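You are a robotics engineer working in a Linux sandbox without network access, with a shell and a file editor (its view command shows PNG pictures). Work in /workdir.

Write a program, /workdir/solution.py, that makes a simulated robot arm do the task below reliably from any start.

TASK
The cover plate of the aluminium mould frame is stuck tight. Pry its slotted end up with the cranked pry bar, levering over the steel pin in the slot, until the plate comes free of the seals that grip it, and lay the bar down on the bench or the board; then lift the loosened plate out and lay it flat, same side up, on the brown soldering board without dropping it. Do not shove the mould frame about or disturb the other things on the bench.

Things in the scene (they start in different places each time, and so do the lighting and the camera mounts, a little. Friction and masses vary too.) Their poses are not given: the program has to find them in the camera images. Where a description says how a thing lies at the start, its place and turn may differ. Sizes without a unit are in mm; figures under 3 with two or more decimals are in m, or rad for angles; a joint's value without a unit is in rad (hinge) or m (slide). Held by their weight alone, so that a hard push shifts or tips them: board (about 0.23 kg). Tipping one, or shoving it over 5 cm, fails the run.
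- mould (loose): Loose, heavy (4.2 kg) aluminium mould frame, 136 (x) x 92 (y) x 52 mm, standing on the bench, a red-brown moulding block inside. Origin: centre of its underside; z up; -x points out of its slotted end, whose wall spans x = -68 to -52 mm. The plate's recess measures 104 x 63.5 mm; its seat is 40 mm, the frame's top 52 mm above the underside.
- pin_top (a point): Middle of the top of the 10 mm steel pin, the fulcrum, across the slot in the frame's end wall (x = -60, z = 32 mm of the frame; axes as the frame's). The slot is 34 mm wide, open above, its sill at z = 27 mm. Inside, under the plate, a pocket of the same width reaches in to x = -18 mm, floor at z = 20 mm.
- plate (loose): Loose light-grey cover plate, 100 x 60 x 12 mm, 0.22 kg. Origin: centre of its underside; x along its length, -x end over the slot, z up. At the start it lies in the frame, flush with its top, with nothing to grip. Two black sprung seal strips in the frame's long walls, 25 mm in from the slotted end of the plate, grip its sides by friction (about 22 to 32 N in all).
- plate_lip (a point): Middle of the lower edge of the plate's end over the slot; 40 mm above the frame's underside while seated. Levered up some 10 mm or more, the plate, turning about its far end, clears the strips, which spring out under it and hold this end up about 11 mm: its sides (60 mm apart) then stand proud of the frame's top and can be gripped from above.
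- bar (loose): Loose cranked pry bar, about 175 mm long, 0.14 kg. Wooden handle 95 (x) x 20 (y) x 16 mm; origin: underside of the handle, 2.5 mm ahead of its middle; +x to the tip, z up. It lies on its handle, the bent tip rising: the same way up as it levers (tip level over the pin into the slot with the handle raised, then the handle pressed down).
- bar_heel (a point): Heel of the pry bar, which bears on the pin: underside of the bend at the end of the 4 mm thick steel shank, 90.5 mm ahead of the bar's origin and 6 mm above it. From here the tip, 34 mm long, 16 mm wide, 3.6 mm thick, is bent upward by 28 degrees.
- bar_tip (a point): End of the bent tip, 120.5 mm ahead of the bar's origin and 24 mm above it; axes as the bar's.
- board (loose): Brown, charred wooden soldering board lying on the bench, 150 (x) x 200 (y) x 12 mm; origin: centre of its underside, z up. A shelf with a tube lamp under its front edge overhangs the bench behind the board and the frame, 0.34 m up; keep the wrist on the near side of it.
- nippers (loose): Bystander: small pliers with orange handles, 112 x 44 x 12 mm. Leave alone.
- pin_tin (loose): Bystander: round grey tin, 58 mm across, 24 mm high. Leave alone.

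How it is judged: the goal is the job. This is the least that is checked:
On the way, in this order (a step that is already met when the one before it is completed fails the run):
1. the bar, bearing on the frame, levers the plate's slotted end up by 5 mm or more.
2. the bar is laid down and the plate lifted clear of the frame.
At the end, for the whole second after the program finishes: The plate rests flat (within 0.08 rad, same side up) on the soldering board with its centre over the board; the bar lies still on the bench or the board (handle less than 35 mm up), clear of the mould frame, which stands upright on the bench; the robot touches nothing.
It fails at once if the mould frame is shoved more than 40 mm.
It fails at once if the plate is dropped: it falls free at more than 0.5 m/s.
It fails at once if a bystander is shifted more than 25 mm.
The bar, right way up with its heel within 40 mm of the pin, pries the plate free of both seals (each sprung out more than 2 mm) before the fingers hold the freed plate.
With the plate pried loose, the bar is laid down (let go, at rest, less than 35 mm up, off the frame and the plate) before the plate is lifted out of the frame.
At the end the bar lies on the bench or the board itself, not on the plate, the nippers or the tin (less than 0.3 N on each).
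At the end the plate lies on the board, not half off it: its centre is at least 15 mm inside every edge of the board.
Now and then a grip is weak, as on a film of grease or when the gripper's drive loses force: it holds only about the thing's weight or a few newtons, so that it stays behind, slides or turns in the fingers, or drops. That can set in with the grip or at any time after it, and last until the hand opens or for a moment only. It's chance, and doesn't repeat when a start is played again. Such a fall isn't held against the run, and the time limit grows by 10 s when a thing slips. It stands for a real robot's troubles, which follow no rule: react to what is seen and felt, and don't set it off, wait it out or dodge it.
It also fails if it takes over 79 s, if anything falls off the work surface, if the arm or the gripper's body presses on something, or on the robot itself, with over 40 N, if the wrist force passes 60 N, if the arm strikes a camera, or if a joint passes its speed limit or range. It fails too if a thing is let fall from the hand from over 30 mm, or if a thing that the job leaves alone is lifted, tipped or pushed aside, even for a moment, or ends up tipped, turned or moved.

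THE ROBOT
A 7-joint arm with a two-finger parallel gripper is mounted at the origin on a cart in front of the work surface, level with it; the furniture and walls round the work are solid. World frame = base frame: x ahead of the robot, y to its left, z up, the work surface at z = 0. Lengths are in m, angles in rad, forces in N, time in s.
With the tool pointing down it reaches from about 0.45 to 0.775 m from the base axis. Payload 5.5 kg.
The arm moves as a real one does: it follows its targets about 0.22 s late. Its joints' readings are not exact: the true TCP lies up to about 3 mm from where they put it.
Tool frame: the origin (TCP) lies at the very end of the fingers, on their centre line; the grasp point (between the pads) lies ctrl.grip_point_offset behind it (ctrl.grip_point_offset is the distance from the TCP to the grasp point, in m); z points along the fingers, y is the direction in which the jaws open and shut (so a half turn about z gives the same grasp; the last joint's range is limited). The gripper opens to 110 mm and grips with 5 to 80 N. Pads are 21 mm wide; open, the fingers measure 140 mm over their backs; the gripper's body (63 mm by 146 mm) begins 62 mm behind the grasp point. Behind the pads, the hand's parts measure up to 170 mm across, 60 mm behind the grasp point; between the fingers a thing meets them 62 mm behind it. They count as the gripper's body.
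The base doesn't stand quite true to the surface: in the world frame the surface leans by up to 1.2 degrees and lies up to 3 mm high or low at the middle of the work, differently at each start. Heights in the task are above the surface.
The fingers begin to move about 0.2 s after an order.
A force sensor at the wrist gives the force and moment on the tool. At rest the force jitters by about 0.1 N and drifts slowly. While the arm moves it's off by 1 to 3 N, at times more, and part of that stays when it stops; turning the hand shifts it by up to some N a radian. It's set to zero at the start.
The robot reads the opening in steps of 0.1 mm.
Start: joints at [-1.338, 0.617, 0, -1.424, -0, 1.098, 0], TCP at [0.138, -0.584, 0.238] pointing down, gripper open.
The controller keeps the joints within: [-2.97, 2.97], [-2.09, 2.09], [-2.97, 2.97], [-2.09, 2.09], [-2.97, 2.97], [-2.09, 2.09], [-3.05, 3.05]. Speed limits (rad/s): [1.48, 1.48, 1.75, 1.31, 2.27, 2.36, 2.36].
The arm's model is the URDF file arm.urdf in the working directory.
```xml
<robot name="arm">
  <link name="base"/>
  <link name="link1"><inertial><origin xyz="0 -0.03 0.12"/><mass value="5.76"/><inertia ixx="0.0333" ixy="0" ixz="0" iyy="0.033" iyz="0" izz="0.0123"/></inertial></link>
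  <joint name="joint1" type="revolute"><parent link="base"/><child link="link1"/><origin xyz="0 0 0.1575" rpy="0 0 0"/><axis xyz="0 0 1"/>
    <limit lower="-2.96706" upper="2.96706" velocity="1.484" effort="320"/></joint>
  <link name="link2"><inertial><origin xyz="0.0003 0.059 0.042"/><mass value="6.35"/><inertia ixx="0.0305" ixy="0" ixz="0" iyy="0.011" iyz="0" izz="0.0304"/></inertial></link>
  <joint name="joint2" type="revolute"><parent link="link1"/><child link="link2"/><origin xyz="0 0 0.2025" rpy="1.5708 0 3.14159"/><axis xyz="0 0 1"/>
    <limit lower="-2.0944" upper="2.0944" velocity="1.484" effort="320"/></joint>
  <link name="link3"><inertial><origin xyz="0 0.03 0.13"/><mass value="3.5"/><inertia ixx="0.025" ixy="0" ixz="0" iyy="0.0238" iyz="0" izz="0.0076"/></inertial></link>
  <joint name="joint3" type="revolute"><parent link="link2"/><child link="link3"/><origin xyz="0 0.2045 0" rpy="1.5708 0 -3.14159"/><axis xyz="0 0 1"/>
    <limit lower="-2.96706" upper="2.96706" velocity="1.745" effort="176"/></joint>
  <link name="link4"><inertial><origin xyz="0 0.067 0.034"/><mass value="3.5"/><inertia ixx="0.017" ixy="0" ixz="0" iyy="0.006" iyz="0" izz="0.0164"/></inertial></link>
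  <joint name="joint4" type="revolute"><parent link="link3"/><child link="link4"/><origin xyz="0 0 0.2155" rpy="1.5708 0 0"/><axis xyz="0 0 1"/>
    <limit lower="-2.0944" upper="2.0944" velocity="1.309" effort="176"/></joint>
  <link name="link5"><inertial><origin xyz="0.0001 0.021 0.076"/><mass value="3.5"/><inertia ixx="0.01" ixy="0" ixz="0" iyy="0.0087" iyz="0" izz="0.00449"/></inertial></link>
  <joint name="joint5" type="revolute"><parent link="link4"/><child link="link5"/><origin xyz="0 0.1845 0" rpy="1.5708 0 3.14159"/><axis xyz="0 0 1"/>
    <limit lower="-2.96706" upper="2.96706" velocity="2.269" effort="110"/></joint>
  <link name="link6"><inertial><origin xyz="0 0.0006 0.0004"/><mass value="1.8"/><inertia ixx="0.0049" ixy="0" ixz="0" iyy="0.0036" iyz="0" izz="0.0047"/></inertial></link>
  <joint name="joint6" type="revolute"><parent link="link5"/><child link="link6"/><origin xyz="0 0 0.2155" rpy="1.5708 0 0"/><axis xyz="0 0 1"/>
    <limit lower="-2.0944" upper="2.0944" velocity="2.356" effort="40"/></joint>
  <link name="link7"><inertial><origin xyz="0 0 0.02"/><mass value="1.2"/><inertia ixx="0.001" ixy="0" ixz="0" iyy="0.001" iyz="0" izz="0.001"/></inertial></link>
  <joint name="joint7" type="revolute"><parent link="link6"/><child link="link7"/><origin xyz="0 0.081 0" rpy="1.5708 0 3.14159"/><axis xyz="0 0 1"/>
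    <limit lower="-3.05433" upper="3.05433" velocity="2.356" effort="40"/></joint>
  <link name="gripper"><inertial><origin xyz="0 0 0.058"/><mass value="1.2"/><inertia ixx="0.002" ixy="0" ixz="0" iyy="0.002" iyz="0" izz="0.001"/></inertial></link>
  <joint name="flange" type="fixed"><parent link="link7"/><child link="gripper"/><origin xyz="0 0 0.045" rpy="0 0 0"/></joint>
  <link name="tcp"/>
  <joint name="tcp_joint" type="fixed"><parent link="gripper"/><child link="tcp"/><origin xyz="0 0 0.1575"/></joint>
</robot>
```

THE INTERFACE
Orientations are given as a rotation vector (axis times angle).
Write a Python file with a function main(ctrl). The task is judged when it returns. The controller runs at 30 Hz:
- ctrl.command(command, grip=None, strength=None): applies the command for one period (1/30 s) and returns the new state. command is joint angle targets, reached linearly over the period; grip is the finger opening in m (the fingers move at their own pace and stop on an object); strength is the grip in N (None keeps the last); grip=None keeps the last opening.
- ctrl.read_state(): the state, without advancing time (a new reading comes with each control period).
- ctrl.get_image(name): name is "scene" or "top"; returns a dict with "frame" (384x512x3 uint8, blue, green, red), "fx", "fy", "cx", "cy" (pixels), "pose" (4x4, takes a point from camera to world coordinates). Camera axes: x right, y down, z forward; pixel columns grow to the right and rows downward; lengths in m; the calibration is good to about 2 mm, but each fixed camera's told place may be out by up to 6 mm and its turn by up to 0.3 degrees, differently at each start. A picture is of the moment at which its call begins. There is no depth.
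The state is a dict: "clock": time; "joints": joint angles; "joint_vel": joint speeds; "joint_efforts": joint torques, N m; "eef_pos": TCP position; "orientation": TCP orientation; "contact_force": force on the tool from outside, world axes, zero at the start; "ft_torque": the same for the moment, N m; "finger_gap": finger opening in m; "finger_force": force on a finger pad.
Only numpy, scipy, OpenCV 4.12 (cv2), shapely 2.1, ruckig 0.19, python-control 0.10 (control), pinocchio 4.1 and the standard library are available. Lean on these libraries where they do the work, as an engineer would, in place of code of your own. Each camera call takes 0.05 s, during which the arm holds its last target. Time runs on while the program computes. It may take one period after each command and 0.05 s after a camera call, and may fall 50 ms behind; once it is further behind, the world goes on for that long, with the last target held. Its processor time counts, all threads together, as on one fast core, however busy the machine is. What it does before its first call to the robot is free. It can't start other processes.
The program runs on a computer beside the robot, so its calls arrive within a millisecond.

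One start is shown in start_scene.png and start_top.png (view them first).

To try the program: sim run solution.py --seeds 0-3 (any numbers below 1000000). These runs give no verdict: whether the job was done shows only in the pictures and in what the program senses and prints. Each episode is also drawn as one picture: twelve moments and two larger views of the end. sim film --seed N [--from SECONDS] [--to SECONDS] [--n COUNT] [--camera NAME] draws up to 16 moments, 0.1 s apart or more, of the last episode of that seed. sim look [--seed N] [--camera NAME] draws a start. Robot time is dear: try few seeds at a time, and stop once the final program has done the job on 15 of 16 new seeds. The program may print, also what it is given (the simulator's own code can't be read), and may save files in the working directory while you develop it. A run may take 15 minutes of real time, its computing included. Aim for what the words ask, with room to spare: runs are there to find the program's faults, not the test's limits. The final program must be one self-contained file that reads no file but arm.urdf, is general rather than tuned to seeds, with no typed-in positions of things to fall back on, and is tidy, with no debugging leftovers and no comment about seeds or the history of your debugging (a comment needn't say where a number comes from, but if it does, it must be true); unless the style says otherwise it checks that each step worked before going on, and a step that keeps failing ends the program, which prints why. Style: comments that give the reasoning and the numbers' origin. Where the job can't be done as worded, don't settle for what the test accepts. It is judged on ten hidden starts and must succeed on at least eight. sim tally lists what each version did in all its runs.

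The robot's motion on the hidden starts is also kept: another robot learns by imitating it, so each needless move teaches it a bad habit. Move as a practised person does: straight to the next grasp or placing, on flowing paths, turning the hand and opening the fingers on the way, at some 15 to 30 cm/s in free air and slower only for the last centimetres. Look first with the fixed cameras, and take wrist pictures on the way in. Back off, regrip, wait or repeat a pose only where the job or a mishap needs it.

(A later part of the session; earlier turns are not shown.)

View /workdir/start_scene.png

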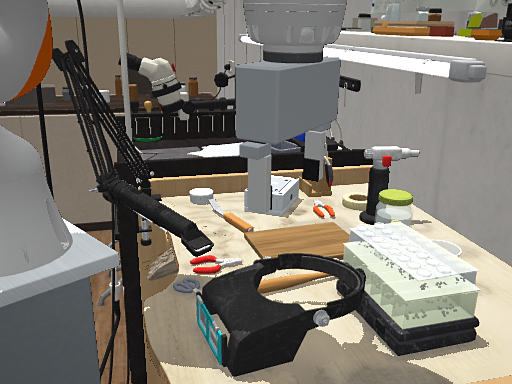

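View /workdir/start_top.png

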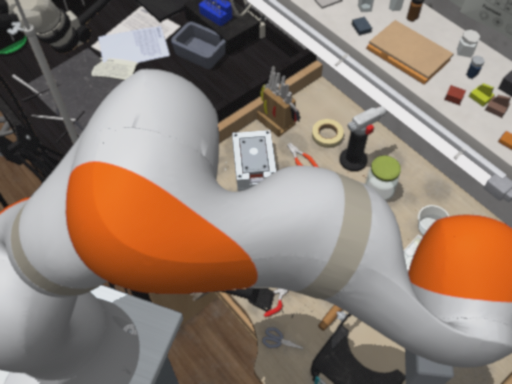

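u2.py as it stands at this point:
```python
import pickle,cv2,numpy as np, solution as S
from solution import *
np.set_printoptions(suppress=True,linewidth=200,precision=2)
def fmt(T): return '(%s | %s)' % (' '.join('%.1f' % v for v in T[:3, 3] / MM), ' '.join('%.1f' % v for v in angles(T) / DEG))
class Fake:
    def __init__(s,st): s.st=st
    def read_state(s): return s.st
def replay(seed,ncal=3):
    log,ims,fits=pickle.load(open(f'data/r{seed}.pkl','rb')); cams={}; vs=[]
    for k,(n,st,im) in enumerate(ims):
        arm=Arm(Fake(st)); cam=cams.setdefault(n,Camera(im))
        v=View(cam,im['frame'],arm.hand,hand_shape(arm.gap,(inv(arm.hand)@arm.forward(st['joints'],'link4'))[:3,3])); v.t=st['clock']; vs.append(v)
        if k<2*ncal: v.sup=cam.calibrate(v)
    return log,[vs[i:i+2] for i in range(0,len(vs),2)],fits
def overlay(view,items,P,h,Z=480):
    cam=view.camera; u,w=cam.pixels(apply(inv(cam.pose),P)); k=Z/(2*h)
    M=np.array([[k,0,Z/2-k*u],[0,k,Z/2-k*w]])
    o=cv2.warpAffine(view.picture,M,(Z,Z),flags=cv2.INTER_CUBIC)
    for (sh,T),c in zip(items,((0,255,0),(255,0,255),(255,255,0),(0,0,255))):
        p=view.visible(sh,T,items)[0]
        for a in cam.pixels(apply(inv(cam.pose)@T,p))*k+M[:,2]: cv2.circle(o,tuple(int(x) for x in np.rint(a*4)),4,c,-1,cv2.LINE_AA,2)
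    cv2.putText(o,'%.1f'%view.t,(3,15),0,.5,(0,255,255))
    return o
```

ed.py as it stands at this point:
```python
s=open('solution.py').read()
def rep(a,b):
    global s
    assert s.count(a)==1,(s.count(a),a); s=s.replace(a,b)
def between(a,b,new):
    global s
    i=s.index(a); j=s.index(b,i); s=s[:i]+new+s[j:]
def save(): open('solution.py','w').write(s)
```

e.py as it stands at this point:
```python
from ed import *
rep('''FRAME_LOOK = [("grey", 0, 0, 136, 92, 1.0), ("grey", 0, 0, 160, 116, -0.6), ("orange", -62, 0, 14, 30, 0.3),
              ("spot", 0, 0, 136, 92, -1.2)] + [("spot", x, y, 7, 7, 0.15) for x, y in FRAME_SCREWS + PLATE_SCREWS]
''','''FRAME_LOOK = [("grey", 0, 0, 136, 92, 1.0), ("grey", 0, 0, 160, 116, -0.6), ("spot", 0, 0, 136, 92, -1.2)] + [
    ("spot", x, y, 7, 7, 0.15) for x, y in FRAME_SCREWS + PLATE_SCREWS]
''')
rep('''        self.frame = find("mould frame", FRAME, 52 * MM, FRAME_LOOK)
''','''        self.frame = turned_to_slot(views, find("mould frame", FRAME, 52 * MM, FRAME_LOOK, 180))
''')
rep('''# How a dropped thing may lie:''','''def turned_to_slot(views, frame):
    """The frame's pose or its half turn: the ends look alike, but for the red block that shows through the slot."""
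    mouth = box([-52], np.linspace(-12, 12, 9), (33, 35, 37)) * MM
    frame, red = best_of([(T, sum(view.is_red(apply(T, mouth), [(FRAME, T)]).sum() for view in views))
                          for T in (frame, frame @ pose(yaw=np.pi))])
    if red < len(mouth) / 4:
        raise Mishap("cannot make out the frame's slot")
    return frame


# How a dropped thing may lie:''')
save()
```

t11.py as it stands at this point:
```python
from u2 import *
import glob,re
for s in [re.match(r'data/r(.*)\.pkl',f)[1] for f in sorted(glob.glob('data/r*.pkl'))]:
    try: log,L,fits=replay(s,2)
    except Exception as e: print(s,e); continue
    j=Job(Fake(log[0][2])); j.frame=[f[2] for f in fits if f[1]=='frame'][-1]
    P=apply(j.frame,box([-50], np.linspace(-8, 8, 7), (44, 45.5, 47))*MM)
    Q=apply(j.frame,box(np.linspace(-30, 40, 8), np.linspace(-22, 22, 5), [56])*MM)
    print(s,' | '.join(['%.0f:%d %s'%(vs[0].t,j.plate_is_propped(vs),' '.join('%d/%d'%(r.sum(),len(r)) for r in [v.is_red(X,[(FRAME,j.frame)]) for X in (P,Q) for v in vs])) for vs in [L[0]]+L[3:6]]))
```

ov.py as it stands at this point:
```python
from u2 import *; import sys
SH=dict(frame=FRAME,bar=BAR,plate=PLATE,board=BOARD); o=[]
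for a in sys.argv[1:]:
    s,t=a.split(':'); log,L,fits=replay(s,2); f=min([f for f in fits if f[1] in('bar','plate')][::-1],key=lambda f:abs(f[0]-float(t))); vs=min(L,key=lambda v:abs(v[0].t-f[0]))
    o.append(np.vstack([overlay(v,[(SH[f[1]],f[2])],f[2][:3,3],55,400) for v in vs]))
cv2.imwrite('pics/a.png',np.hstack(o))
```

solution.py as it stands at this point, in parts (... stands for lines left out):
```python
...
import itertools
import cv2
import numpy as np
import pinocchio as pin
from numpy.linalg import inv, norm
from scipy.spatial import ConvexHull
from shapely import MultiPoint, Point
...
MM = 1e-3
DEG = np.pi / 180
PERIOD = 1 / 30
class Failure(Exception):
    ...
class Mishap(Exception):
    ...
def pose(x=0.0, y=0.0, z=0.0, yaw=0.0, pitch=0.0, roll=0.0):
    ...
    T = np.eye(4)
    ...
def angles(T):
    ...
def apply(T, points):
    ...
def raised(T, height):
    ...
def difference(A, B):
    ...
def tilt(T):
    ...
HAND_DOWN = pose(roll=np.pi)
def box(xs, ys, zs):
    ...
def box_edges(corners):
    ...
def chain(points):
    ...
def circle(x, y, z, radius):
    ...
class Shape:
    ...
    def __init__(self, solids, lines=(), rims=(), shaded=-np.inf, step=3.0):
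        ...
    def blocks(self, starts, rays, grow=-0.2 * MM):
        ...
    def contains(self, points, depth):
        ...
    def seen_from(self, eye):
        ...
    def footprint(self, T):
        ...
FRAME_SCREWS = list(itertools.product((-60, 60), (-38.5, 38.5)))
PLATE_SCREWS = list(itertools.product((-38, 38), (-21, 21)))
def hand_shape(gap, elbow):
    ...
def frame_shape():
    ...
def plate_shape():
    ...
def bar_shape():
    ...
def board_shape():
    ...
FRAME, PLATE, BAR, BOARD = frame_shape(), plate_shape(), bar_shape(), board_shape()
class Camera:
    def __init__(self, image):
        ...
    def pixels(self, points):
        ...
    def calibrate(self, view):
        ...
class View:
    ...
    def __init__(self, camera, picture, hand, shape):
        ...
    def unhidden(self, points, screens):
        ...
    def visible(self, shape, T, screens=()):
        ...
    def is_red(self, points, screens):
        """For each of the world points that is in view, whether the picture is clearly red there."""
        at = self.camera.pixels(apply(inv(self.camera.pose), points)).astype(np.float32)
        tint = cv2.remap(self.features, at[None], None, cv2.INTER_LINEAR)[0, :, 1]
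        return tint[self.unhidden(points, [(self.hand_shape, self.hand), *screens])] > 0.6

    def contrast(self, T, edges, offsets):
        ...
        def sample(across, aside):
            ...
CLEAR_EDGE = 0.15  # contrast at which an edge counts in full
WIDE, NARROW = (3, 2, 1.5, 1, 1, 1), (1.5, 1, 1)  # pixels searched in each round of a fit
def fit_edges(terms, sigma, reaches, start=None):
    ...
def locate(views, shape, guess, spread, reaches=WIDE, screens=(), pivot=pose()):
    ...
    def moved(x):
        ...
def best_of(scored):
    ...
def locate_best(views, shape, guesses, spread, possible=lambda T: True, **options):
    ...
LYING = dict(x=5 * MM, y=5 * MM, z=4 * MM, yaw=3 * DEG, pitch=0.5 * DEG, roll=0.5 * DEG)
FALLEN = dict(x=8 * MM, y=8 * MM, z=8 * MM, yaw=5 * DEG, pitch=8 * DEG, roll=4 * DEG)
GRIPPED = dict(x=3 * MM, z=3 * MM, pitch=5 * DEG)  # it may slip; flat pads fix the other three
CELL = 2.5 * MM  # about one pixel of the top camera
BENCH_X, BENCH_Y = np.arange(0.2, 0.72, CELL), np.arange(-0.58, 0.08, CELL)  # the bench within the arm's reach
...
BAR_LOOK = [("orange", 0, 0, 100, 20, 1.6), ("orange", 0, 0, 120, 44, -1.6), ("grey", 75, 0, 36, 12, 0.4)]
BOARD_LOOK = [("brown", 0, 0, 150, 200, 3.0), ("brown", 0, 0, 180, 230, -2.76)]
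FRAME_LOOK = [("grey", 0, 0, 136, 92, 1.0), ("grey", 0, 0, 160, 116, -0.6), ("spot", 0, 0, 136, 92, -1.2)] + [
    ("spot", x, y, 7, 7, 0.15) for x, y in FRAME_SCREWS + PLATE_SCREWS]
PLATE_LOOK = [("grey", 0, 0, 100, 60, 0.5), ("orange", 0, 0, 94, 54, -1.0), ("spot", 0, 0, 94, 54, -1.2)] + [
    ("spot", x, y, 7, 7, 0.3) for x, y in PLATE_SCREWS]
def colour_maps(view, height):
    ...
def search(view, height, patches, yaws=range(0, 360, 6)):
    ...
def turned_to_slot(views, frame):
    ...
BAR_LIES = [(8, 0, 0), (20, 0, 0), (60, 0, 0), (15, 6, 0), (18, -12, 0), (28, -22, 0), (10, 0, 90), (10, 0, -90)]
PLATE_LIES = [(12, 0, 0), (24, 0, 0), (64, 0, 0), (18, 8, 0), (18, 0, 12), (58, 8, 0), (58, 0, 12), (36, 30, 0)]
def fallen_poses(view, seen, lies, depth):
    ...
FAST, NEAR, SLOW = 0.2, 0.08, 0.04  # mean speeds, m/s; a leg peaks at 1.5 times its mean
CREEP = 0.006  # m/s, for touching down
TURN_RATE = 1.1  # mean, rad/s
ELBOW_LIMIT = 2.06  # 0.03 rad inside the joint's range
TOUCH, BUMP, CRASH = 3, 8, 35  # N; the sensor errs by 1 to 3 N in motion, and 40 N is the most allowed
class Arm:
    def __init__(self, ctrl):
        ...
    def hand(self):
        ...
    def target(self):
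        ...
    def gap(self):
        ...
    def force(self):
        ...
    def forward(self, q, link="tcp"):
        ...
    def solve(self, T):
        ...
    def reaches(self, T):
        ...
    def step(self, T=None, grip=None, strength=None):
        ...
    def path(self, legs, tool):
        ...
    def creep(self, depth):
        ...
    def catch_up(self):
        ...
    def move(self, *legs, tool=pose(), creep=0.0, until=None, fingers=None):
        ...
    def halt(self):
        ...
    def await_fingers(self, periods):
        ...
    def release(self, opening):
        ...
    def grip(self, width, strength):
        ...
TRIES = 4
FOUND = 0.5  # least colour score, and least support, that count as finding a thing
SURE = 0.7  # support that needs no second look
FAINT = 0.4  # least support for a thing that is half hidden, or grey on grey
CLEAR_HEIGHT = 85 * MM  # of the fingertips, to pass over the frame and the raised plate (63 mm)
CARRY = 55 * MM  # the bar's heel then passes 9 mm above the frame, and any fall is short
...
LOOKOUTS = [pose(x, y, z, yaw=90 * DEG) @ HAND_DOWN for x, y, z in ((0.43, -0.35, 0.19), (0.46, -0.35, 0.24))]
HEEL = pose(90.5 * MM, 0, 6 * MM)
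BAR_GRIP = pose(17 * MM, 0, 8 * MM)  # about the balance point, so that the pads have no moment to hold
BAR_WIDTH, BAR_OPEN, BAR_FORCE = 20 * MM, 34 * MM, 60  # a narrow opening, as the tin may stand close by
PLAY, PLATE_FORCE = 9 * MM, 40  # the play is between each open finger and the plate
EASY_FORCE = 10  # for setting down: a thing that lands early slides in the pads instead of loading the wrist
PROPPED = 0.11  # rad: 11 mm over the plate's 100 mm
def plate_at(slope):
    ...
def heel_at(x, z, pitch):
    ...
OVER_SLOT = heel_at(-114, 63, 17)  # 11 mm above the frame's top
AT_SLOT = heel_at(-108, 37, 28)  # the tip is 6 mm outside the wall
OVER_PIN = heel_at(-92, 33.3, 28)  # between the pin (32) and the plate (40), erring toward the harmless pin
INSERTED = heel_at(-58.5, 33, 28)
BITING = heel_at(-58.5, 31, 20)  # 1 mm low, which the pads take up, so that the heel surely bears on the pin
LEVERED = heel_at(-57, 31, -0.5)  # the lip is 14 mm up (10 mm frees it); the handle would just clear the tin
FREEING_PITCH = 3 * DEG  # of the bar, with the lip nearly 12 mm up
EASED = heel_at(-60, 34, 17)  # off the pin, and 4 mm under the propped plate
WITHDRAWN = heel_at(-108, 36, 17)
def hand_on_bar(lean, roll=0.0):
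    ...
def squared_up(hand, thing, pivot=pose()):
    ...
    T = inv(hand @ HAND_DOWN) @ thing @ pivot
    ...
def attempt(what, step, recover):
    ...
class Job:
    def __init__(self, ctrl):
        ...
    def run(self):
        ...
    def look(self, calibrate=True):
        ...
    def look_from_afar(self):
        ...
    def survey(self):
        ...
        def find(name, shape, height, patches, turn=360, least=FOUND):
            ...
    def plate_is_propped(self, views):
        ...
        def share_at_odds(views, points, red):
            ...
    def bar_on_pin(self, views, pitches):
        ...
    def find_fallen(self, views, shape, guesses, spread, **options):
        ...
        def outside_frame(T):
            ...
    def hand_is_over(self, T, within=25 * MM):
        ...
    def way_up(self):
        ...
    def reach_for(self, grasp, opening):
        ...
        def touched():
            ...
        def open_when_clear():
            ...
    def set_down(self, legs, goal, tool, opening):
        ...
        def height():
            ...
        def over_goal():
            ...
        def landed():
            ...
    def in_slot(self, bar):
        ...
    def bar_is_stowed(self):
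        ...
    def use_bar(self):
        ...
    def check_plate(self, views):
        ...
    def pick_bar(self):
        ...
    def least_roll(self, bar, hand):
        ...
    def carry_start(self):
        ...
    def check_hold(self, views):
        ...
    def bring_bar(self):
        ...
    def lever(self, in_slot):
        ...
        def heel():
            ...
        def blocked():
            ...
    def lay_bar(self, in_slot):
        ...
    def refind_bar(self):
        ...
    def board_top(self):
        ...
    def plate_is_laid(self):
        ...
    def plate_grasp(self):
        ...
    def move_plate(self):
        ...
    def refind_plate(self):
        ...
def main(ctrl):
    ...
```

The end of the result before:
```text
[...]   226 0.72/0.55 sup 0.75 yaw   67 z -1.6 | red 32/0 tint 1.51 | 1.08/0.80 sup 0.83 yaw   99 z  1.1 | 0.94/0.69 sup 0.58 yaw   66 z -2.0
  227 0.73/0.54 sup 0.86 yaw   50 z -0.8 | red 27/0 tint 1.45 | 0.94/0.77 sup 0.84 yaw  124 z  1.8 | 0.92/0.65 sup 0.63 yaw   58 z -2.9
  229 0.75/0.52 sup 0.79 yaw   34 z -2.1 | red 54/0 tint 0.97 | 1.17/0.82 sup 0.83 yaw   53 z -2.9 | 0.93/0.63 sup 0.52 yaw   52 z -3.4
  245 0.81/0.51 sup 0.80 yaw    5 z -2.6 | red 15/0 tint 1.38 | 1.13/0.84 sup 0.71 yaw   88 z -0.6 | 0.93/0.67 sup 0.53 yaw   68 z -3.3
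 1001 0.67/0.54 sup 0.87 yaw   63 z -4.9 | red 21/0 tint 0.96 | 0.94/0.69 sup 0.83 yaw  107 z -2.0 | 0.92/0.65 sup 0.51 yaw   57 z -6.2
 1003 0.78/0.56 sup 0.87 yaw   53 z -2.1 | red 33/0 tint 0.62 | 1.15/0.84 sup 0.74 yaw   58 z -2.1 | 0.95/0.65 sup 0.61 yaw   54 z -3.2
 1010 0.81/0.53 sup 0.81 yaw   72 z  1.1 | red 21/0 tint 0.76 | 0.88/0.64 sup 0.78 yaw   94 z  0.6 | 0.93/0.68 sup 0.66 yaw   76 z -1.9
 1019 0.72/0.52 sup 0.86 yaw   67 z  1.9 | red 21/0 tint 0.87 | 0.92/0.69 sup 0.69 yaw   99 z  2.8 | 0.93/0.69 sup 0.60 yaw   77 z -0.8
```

```bash
cd /workdir && cat > t13.py <<'E'
from u2 import *
import collections
D=collections.defaultdict(list)
def tint(v,T,P):
    P=apply(T,P*MM); at=v.camera.pixels(apply(inv(v.camera.pose),P)).astype(np.float32)
    return cv2.remap(v.features,at[None],None,1)[0,:,1][v.unhidden(P,[(v.hand_shape,v.hand),(FRAME,T)])]
mouth=box([-52], np.linspace(-12, 12, 9), (33, 35, 37)); lip=box([-50], np.linspace(-8, 8, 7), (44, 45.5, 47)); top=box(np.linspace(-30, 40, 8), np.linspace(-22, 22, 5), [56])
for s in '0 3 10 11 12 13 14 15 16 17 211 226 227 229 245 1003 1010'.split():
    log,L,fits=replay(s,3); T=[f[2] for f in fits if f[1]=='frame'][-1]
    for n,x,p in (('mouth p50',tint(L[0][1],T,mouth),50),('flipped max',np.r_[tint(L[0][1],T@pose(yaw=np.pi),mouth),tint(L[0][0],T@pose(yaw=np.pi),mouth)],100),('seated lip max',tint(L[0][1],T,lip),100),('propped lip p50',tint(L[3][1],T,lip),50),
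       ('plate top max',np.r_[tint(L[3][0],T,top),tint(L[3][1],T,top)],100),('empty top p85',np.r_[tint(L[-1][0],T,top),tint(L[-1][1],T,top)],85)):
        if len(x): D[n].append(np.percentile(x,p))
for n in D: print('%16s'%n,np.sort(D[n]))
E
python3 t13.py
```

```text
       mouth p50 [0.62 0.78 0.8  0.86 0.89 0.96 0.98 1.27 1.42 1.42 1.43 1.46 1.53 1.54 1.56 1.58 1.62]
     flipped max [-0.05 -0.03 -0.03 -0.03 -0.03 -0.03 -0.03 -0.01 -0.   -0.   -0.    0.    0.    0.01  0.01  0.01  0.07]
  seated lip max [-0.07 -0.07 -0.07 -0.06 -0.06 -0.06 -0.05 -0.05 -0.05 -0.04 -0.04 -0.04 -0.04 -0.   -0.    0.    0.01]
 propped lip p50 [0.67 0.74 0.81 0.83 0.89 0.89 0.95 1.02 1.31 1.33 1.4  1.42 1.43 1.45 1.48 1.52 1.54]
   plate top max [-0.05 -0.03 -0.02 -0.01 -0.01 -0.   -0.    0.    0.    0.    0.    0.    0.    0.01  0.01  0.02  0.04]
   empty top p85 [0.86 1.23 1.23 1.25 1.28 1.31 1.33 1.33 1.35 1.53 1.53 1.56 1.56 1.56 1.57 1.62 1.63]
```

```bash
cd /workdir && cat > e.py <<'E'
from ed import *
rep('''        return tint[self.unhidden(points, [(self.hand_shape, self.hand), *screens])] > 0.6
''','''        # Measured in pictures: bare metal reads under 0.1, the moulding block about 0.6 even in deep shade.
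        return tint[self.unhidden(points, [(self.hand_shape, self.hand), *screens])] > 0.35
''')
save()
E
python3 e.py; awk 'length>120' solution.py; python3 t12.py 245 1001 1003 1010 1019 | cut -c1-70; python3 t11.py | grep -E "^(1|4|7|m0|m4|m5|n5|1003) "
sim run solution.py --seeds 1019 | tee fin0.txt; sim run solution.py --seeds 1032-1039 | tee fin1.txt | grep -v drawn
```

```text
  245 0.81/0.51 sup 0.80 yaw    5 z -2.6 | red 39/0 tint 1.38 | 1.13/0
 1001 0.67/0.54 sup 0.87 yaw   63 z -4.9 | red 21/0 tint 0.96 | 0.94/0
 1003 0.78/0.56 sup 0.87 yaw   53 z -2.1 | red 48/0 tint 0.62 | 1.15/0
 1010 0.81/0.53 sup 0.81 yaw   72 z  1.1 | red 33/0 tint 0.76 | 0.88/0
 1019 0.72/0.52 sup 0.86 yaw   67 z  1.9 | red 30/0 tint 0.87 | 0.92/0
1 2:0 0/21 0/19 0/34 0/40 | 10:0 1/21 6/19 0/23 0/9 | 13:1 0/0 19/19 0/0 0/7 | 16:1 21/21 19/19 0/19 0/37
1003 2:0 0/21 0/21 0/40 0/40 | 11:1 0/0 21/21 0/0 0/36 | 17:0 8/8 12/12 0/0 12/28
4 2:0 0/21 0/19 0/38 0/40 | 14:0 0/0 0/19 0/0 0/40 | 17:0 0/0 6/19 0/0 0/17 | 20:1 0/0 19/19 0/0 0/40
7 2:0 0/21 0/21 0/40 0/40 | 14:1 0/0 3/6 0/0 0/27 | 16:0 0/0 3/12 0/0 0/11 | 20:1 0/0 21/21 0/0 0/19
m0 2:0 0/21 0/21 0/40 0/40 | 10:1 0/13 0/0 0/1 0/2 | 12:0 0/14 0/9 0/4 0/2 | 16:1 21/21 21/21 0/4 0/40
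m4 2:0 0/21 0/19 0/38 0/40 | 12:0 0/0 0/19 0/0 0/40 | 15:0 0/0 6/19 0/0 0/11 | 19:1 0/0 19/19 0/0 0/35
m5 2:0 0/21 0/21 0/40 0/40 | 10:0 0/21 0/21 0/40 0/40 | 13:0 0/0 6/18 0/5 0/16 | 16:0 0/0 6/21 0/0 0/2
n5 2:0 0/21 0/21 0/40 0/40 | 10:0 0/21 0/21 0/40 0/40 | 14:0 0/0 6/18 0/6 0/16 | 17:0 0/0 6/21 0/0 0/4
seed 1019: ran (19.5 s, 0.17 s of it while the program computed)
  peaks (forces smoothed over 0.04 s; joint_speed as a share of its limit): {'wrist_N': 16.37, 'joint_speed': 0.59}
  printed:
    Done: the plate lies on the board and the bar is laid down.
seed 1019 drawn, picture: /workdir/pics/film_98_1019.png
1 run
seed 1032: ran (20.14 s, 0.17 s of it while the program computed)
  peaks (forces smoothed over 0.04 s; joint_speed as a share of its limit): {'wrist_N': 15.64, 'joint_speed': 0.63}
  printed:
    Done: the plate lies on the board and the bar is laid down.
seed 1033: ran (19.74 s, 0.17 s of it while the program computed)
  peaks (forces smoothed over 0.04 s; joint_speed as a share of its limit): {'wrist_N': 17.15, 'joint_speed': 0.69}
  printed:
    Done: the plate lies on the board and the bar is laid down.
seed 1034: ran (19.98 s, 0.18 s of it while the program computed)
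  peaks (forces smoothed over 0.04 s; joint_speed as a share of its limit): {'wrist_N': 15.41, 'joint_speed': 0.58}
  printed:
    Done: the plate lies on the board and the bar is laid down.
seed 1035: ran (19.14 s, 0.17 s of it while the program computed)
  peaks (forces smoothed over 0.04 s; joint_speed as a share of its limit): {'wrist_N': 20.16, 'joint_speed': 0.58}
  printed:
    Done: the plate lies on the board and the bar is laid down.
seed 1036: ran (21.07 s, 0.17 s of it while the program computed)
  peaks (forces smoothed over 0.04 s; joint_speed as a share of its limit): {'wrist_N': 17.57, 'joint_speed': 0.71}
  printed:
    Done: the plate lies on the board and the bar is laid down.
seed 1037: ran (20.61 s, 0.17 s of it while the program computed)
  peaks (forces smoothed over 0.04 s; joint_speed as a share of its limit): {'wrist_N': 12.46, 'joint_speed': 0.72}
  printed:
    Done: the plate lies on the board and the bar is laid down.
seed 1038: ran (18.74 s, 0.17 s of it while the program computed)
  peaks (forces smoothed over 0.04 s; joint_speed as a share of its limit): {'wrist_N': 20.17, 'joint_speed': 0.69}
  printed:
    Done: the plate lies on the board and the bar is laid down.
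seed 1039: ran (19.87 s, 0.17 s of it while the program computed)
  peaks (forces smoothed over 0.04 s; joint_speed as a share of its limit): {'wrist_N': 17.84, 'joint_speed': 0.57}
  printed:
    Done: the plate lies on the board and the bar is laid down.
8 run
```

```bash
cd /workdir && sim run solution.py --seeds 1040-1047 | tee fin2.txt | grep -v drawn; python3 - <<'E'
import re,cv2,numpy as np
t=open('fin1.txt').read()+open('fin2.txt').read(); o=[]
for s,p in re.findall(r'seed (\d+) drawn, picture: (\S+)',t):
    im=cv2.imread(p); a=np.hstack([im[830:1040,170:460],im[820:1030,780:1050]]); cv2.putText(a,s,(3,14),0,.5,(0,255,255)); o.append(a)
cv2.imwrite('pics/a.png',np.vstack([np.hstack(o[i:i+4]) for i in range(0,16,4)]))
E
sim tally | tail -12
```

View /workdir/pics/a.png

```text
seed 1040: ran (18.85 s, 0.18 s of it while the program computed)
  peaks (forces smoothed over 0.04 s; joint_speed as a share of its limit): {'wrist_N': 20.15, 'joint_speed': 0.65}
  printed:
    Done: the plate lies on the board and the bar is laid down.
seed 1041: ran (20.21 s, 0.17 s of it while the program computed)
  peaks (forces smoothed over 0.04 s; joint_speed as a share of its limit): {'wrist_N': 20.28, 'joint_speed': 0.71}
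  printed:
    Done: the plate lies on the board and the bar is laid down.
seed 1042: ran (20.67 s, 0.17 s of it while the program computed)
  peaks (forces smoothed over 0.04 s; joint_speed as a share of its limit): {'wrist_N': 19.57, 'joint_speed': 0.71}
  printed:
    Done: the plate lies on the board and the bar is laid down.
seed 1043: ran (19.44 s, 0.17 s of it while the program computed)
  peaks (forces smoothed over 0.04 s; joint_speed as a share of its limit): {'wrist_N': 16.04, 'joint_speed': 0.59}
  printed:
    Done: the plate lies on the board and the bar is laid down.
seed 1044: ran (18.77 s, 0.17 s of it while the program computed)
  peaks (forces smoothed over 0.04 s; joint_speed as a share of its limit): {'wrist_N': 42.63, 'joint_speed': 0.56}
  printed:
    Done: the plate lies on the board and the bar is laid down.
seed 1045: ran (19.89 s, 0.16 s of it while the program computed)
  peaks (forces smoothed over 0.04 s; joint_speed as a share of its limit): {'wrist_N': 17.27, 'joint_speed': 0.59}
  printed:
    Done: the plate lies on the board and the bar is laid down.
seed 1046: ran (19.73 s, 0.17 s of it while the program computed)
  peaks (forces smoothed over 0.04 s; joint_speed as a share of its limit): {'wrist_N': 17.39, 'joint_speed': 0.6}
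  printed:
    Done: the plate lies on the board and the bar is laid down.
seed 1047: ran (19.71 s, 0.17 s of it while the program computed)
  peaks (forces smoothed over 0.04 s; joint_speed as a share of its limit): {'wrist_N': 14.57, 'joint_speed': 0.69}
  printed:
    Done: the plate lies on the board and the bar is laid down.
8 run
version 9, dev.py: 4 runs, on seeds 5-8; peak wrist force 26 N, highest fall 39 mm, largest shift of a thing to be left alone 0 mm
version 10, dev.py: 5 runs, on seeds 0,3,5,7-8; peak wrist force 4 N, highest fall 0 mm, largest shift of a thing to be left alone 0 mm
version 11, dev.py: 8 runs, on seeds 10-17; peak wrist force 21 N, highest fall 0 mm, largest shift of a thing to be left alone 0 mm
version 12, dev.py: 5 runs, on seeds 211,226-227,229,245; peak wrist force 19 N, highest fall 0 mm, largest shift of a thing to be left alone 0 mm
version 13, dev.py: 2 runs, on seeds 4,7; peak wrist force 19 N, highest fall 8 mm, largest shift of a thing to be left alone 4 mm
version 14, solution.py: 16 runs, on seeds 1000-1015; peak wrist force 37 N, highest fall 0 mm, largest shift of a thing to be left alone 0 mm
version 15, dev.py: 3 runs, on seeds 1001,1003,1010; peak wrist force 20 N, highest fall 0 mm, largest shift of a thing to be left alone 0 mm
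version 16, dev.py: 3 runs, on seeds 0,3,1010; peak wrist force 19 N, highest fall 0 mm, largest shift of a thing to be left alone 0 mm
version 17, dev.py: 1 runs, on seeds 0; peak wrist force 18 N, highest fall 0 mm, largest shift of a thing to be left alone 0 mm
version 18, solution.py: 16 runs, on seeds 1016-1031; peak wrist force 63 N, highest fall 0 mm, largest shift of a thing to be left alone 0 mm
version 19, dev.py: 1 runs, on seeds 1019; peak wrist force 1 N, highest fall 0 mm, largest shift of a thing to be left alone 0 mm
version 20, solution.py as it stands: 17 runs, on seeds 1019,1032-1047; peak wrist force 43 N, highest fall 0 mm, largest shift of a thing to be left alone 0 mm
```

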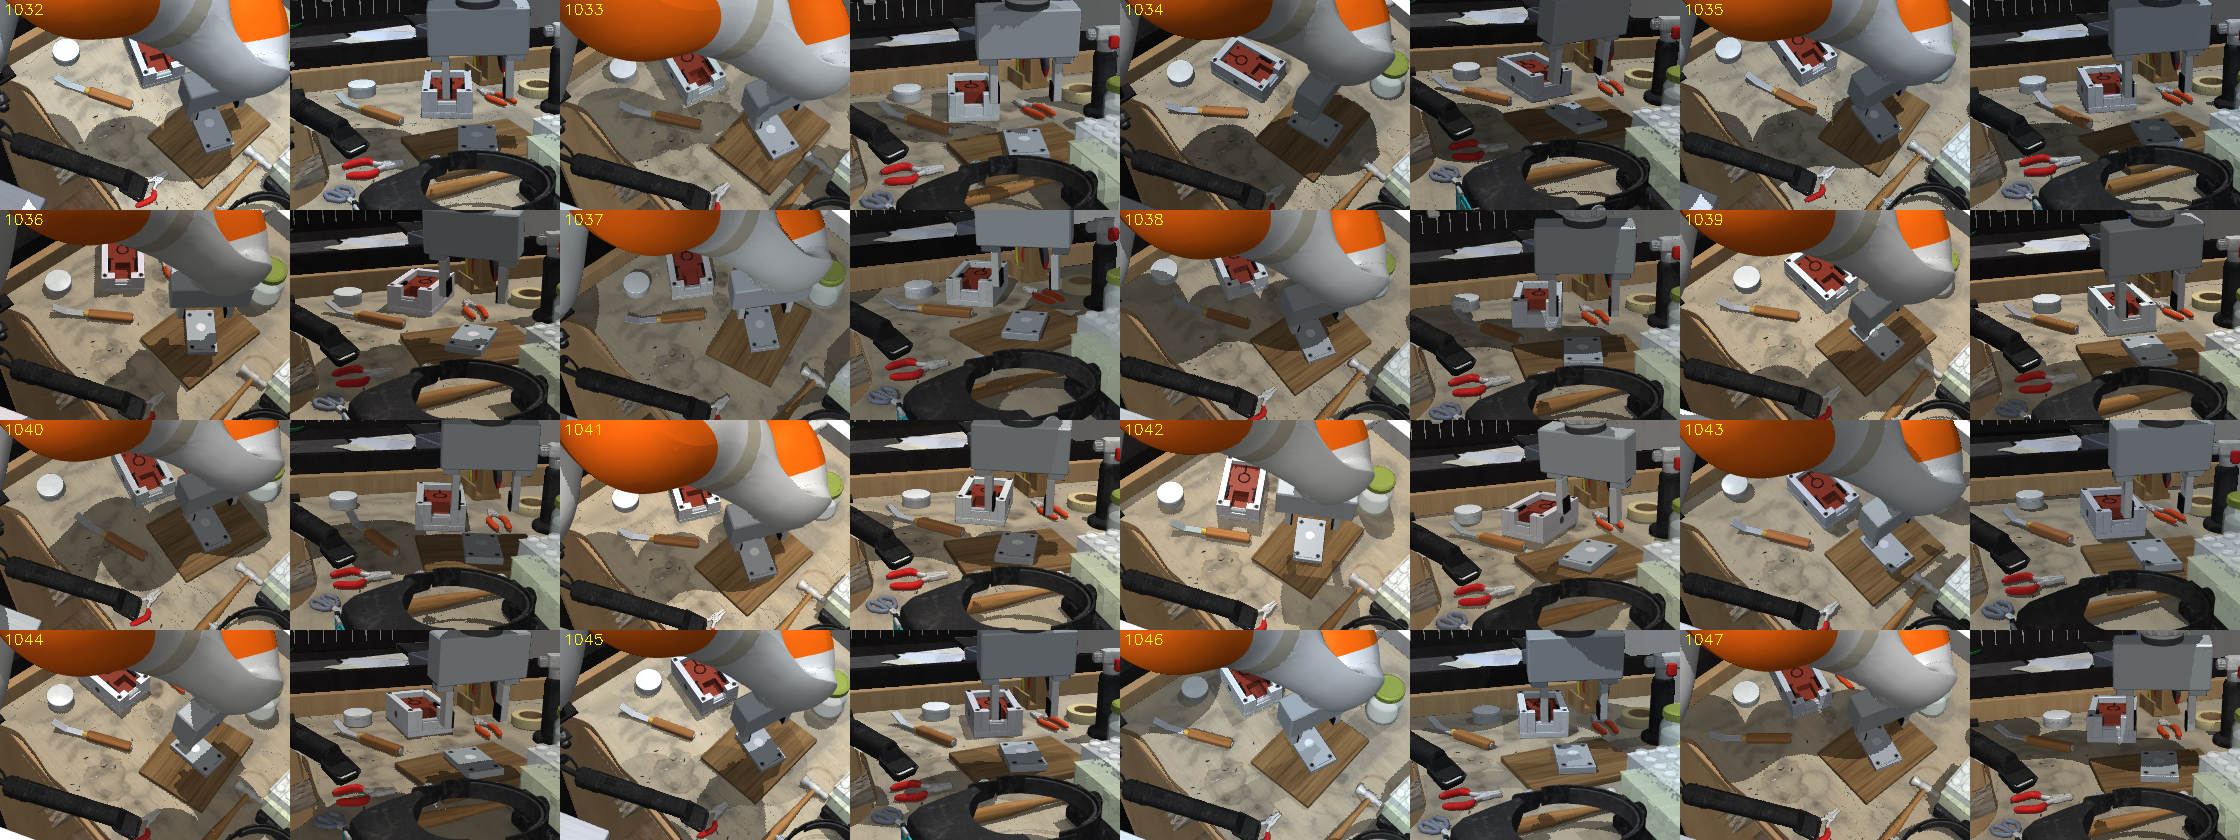

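```bash
cd /workdir && sim film --seed 1044 --from 11 --to 18.5 --n 16 --camera scene | tee f.txt; cp $(awk '{print $2}' f.txt) pics/a.png; sim tally | head -9; python3 -m pyflakes solution.py 2>&1 | head; grep -n -i -E "seed|debug|pickle|open\(|imwrite" solution.py; wc -l solution.py
```

View /workdir/pics/a.png

```text
picture: /workdir/pics/part_4_1044.png
versions 1-8: 33 runs
version 9, dev.py: 4 runs, on seeds 5-8; peak wrist force 26 N, highest fall 39 mm, largest shift of a thing to be left alone 0 mm
version 10, dev.py: 5 runs, on seeds 0,3,5,7-8; peak wrist force 4 N, highest fall 0 mm, largest shift of a thing to be left alone 0 mm
version 11, dev.py: 8 runs, on seeds 10-17; peak wrist force 21 N, highest fall 0 mm, largest shift of a thing to be left alone 0 mm
version 12, dev.py: 5 runs, on seeds 211,226-227,229,245; peak wrist force 19 N, highest fall 0 mm, largest shift of a thing to be left alone 0 mm
version 13, dev.py: 2 runs, on seeds 4,7; peak wrist force 19 N, highest fall 8 mm, largest shift of a thing to be left alone 4 mm
version 14, solution.py: 16 runs, on seeds 1000-1015; peak wrist force 37 N, highest fall 0 mm, largest shift of a thing to be left alone 0 mm
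version 15, dev.py: 3 runs, on seeds 1001,1003,1010; peak wrist force 20 N, highest fall 0 mm, largest shift of a thing to be left alone 0 mm
version 16, dev.py: 3 runs, on seeds 0,3,1010; peak wrist force 19 N, highest fall 0 mm, largest shift of a thing to be left alone 0 mm
976 solution.py
```

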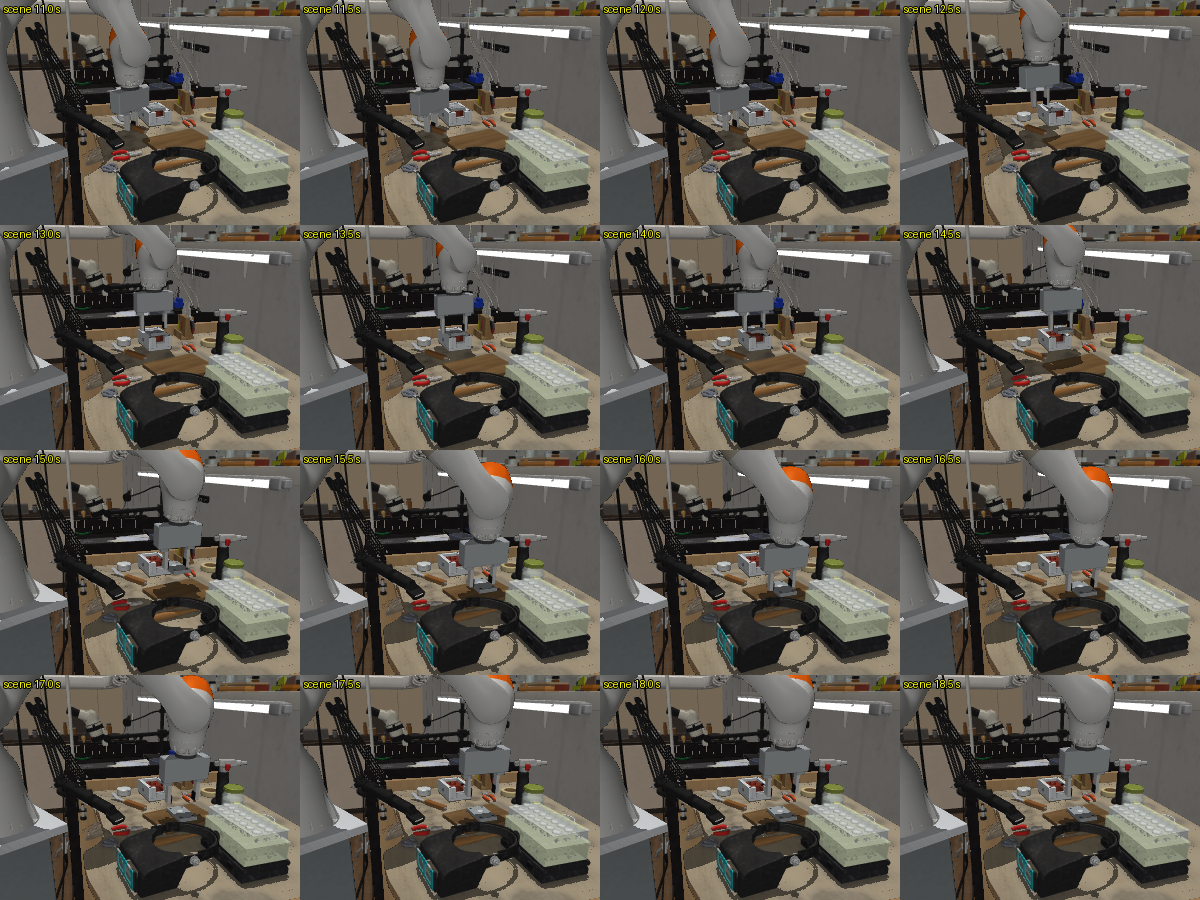

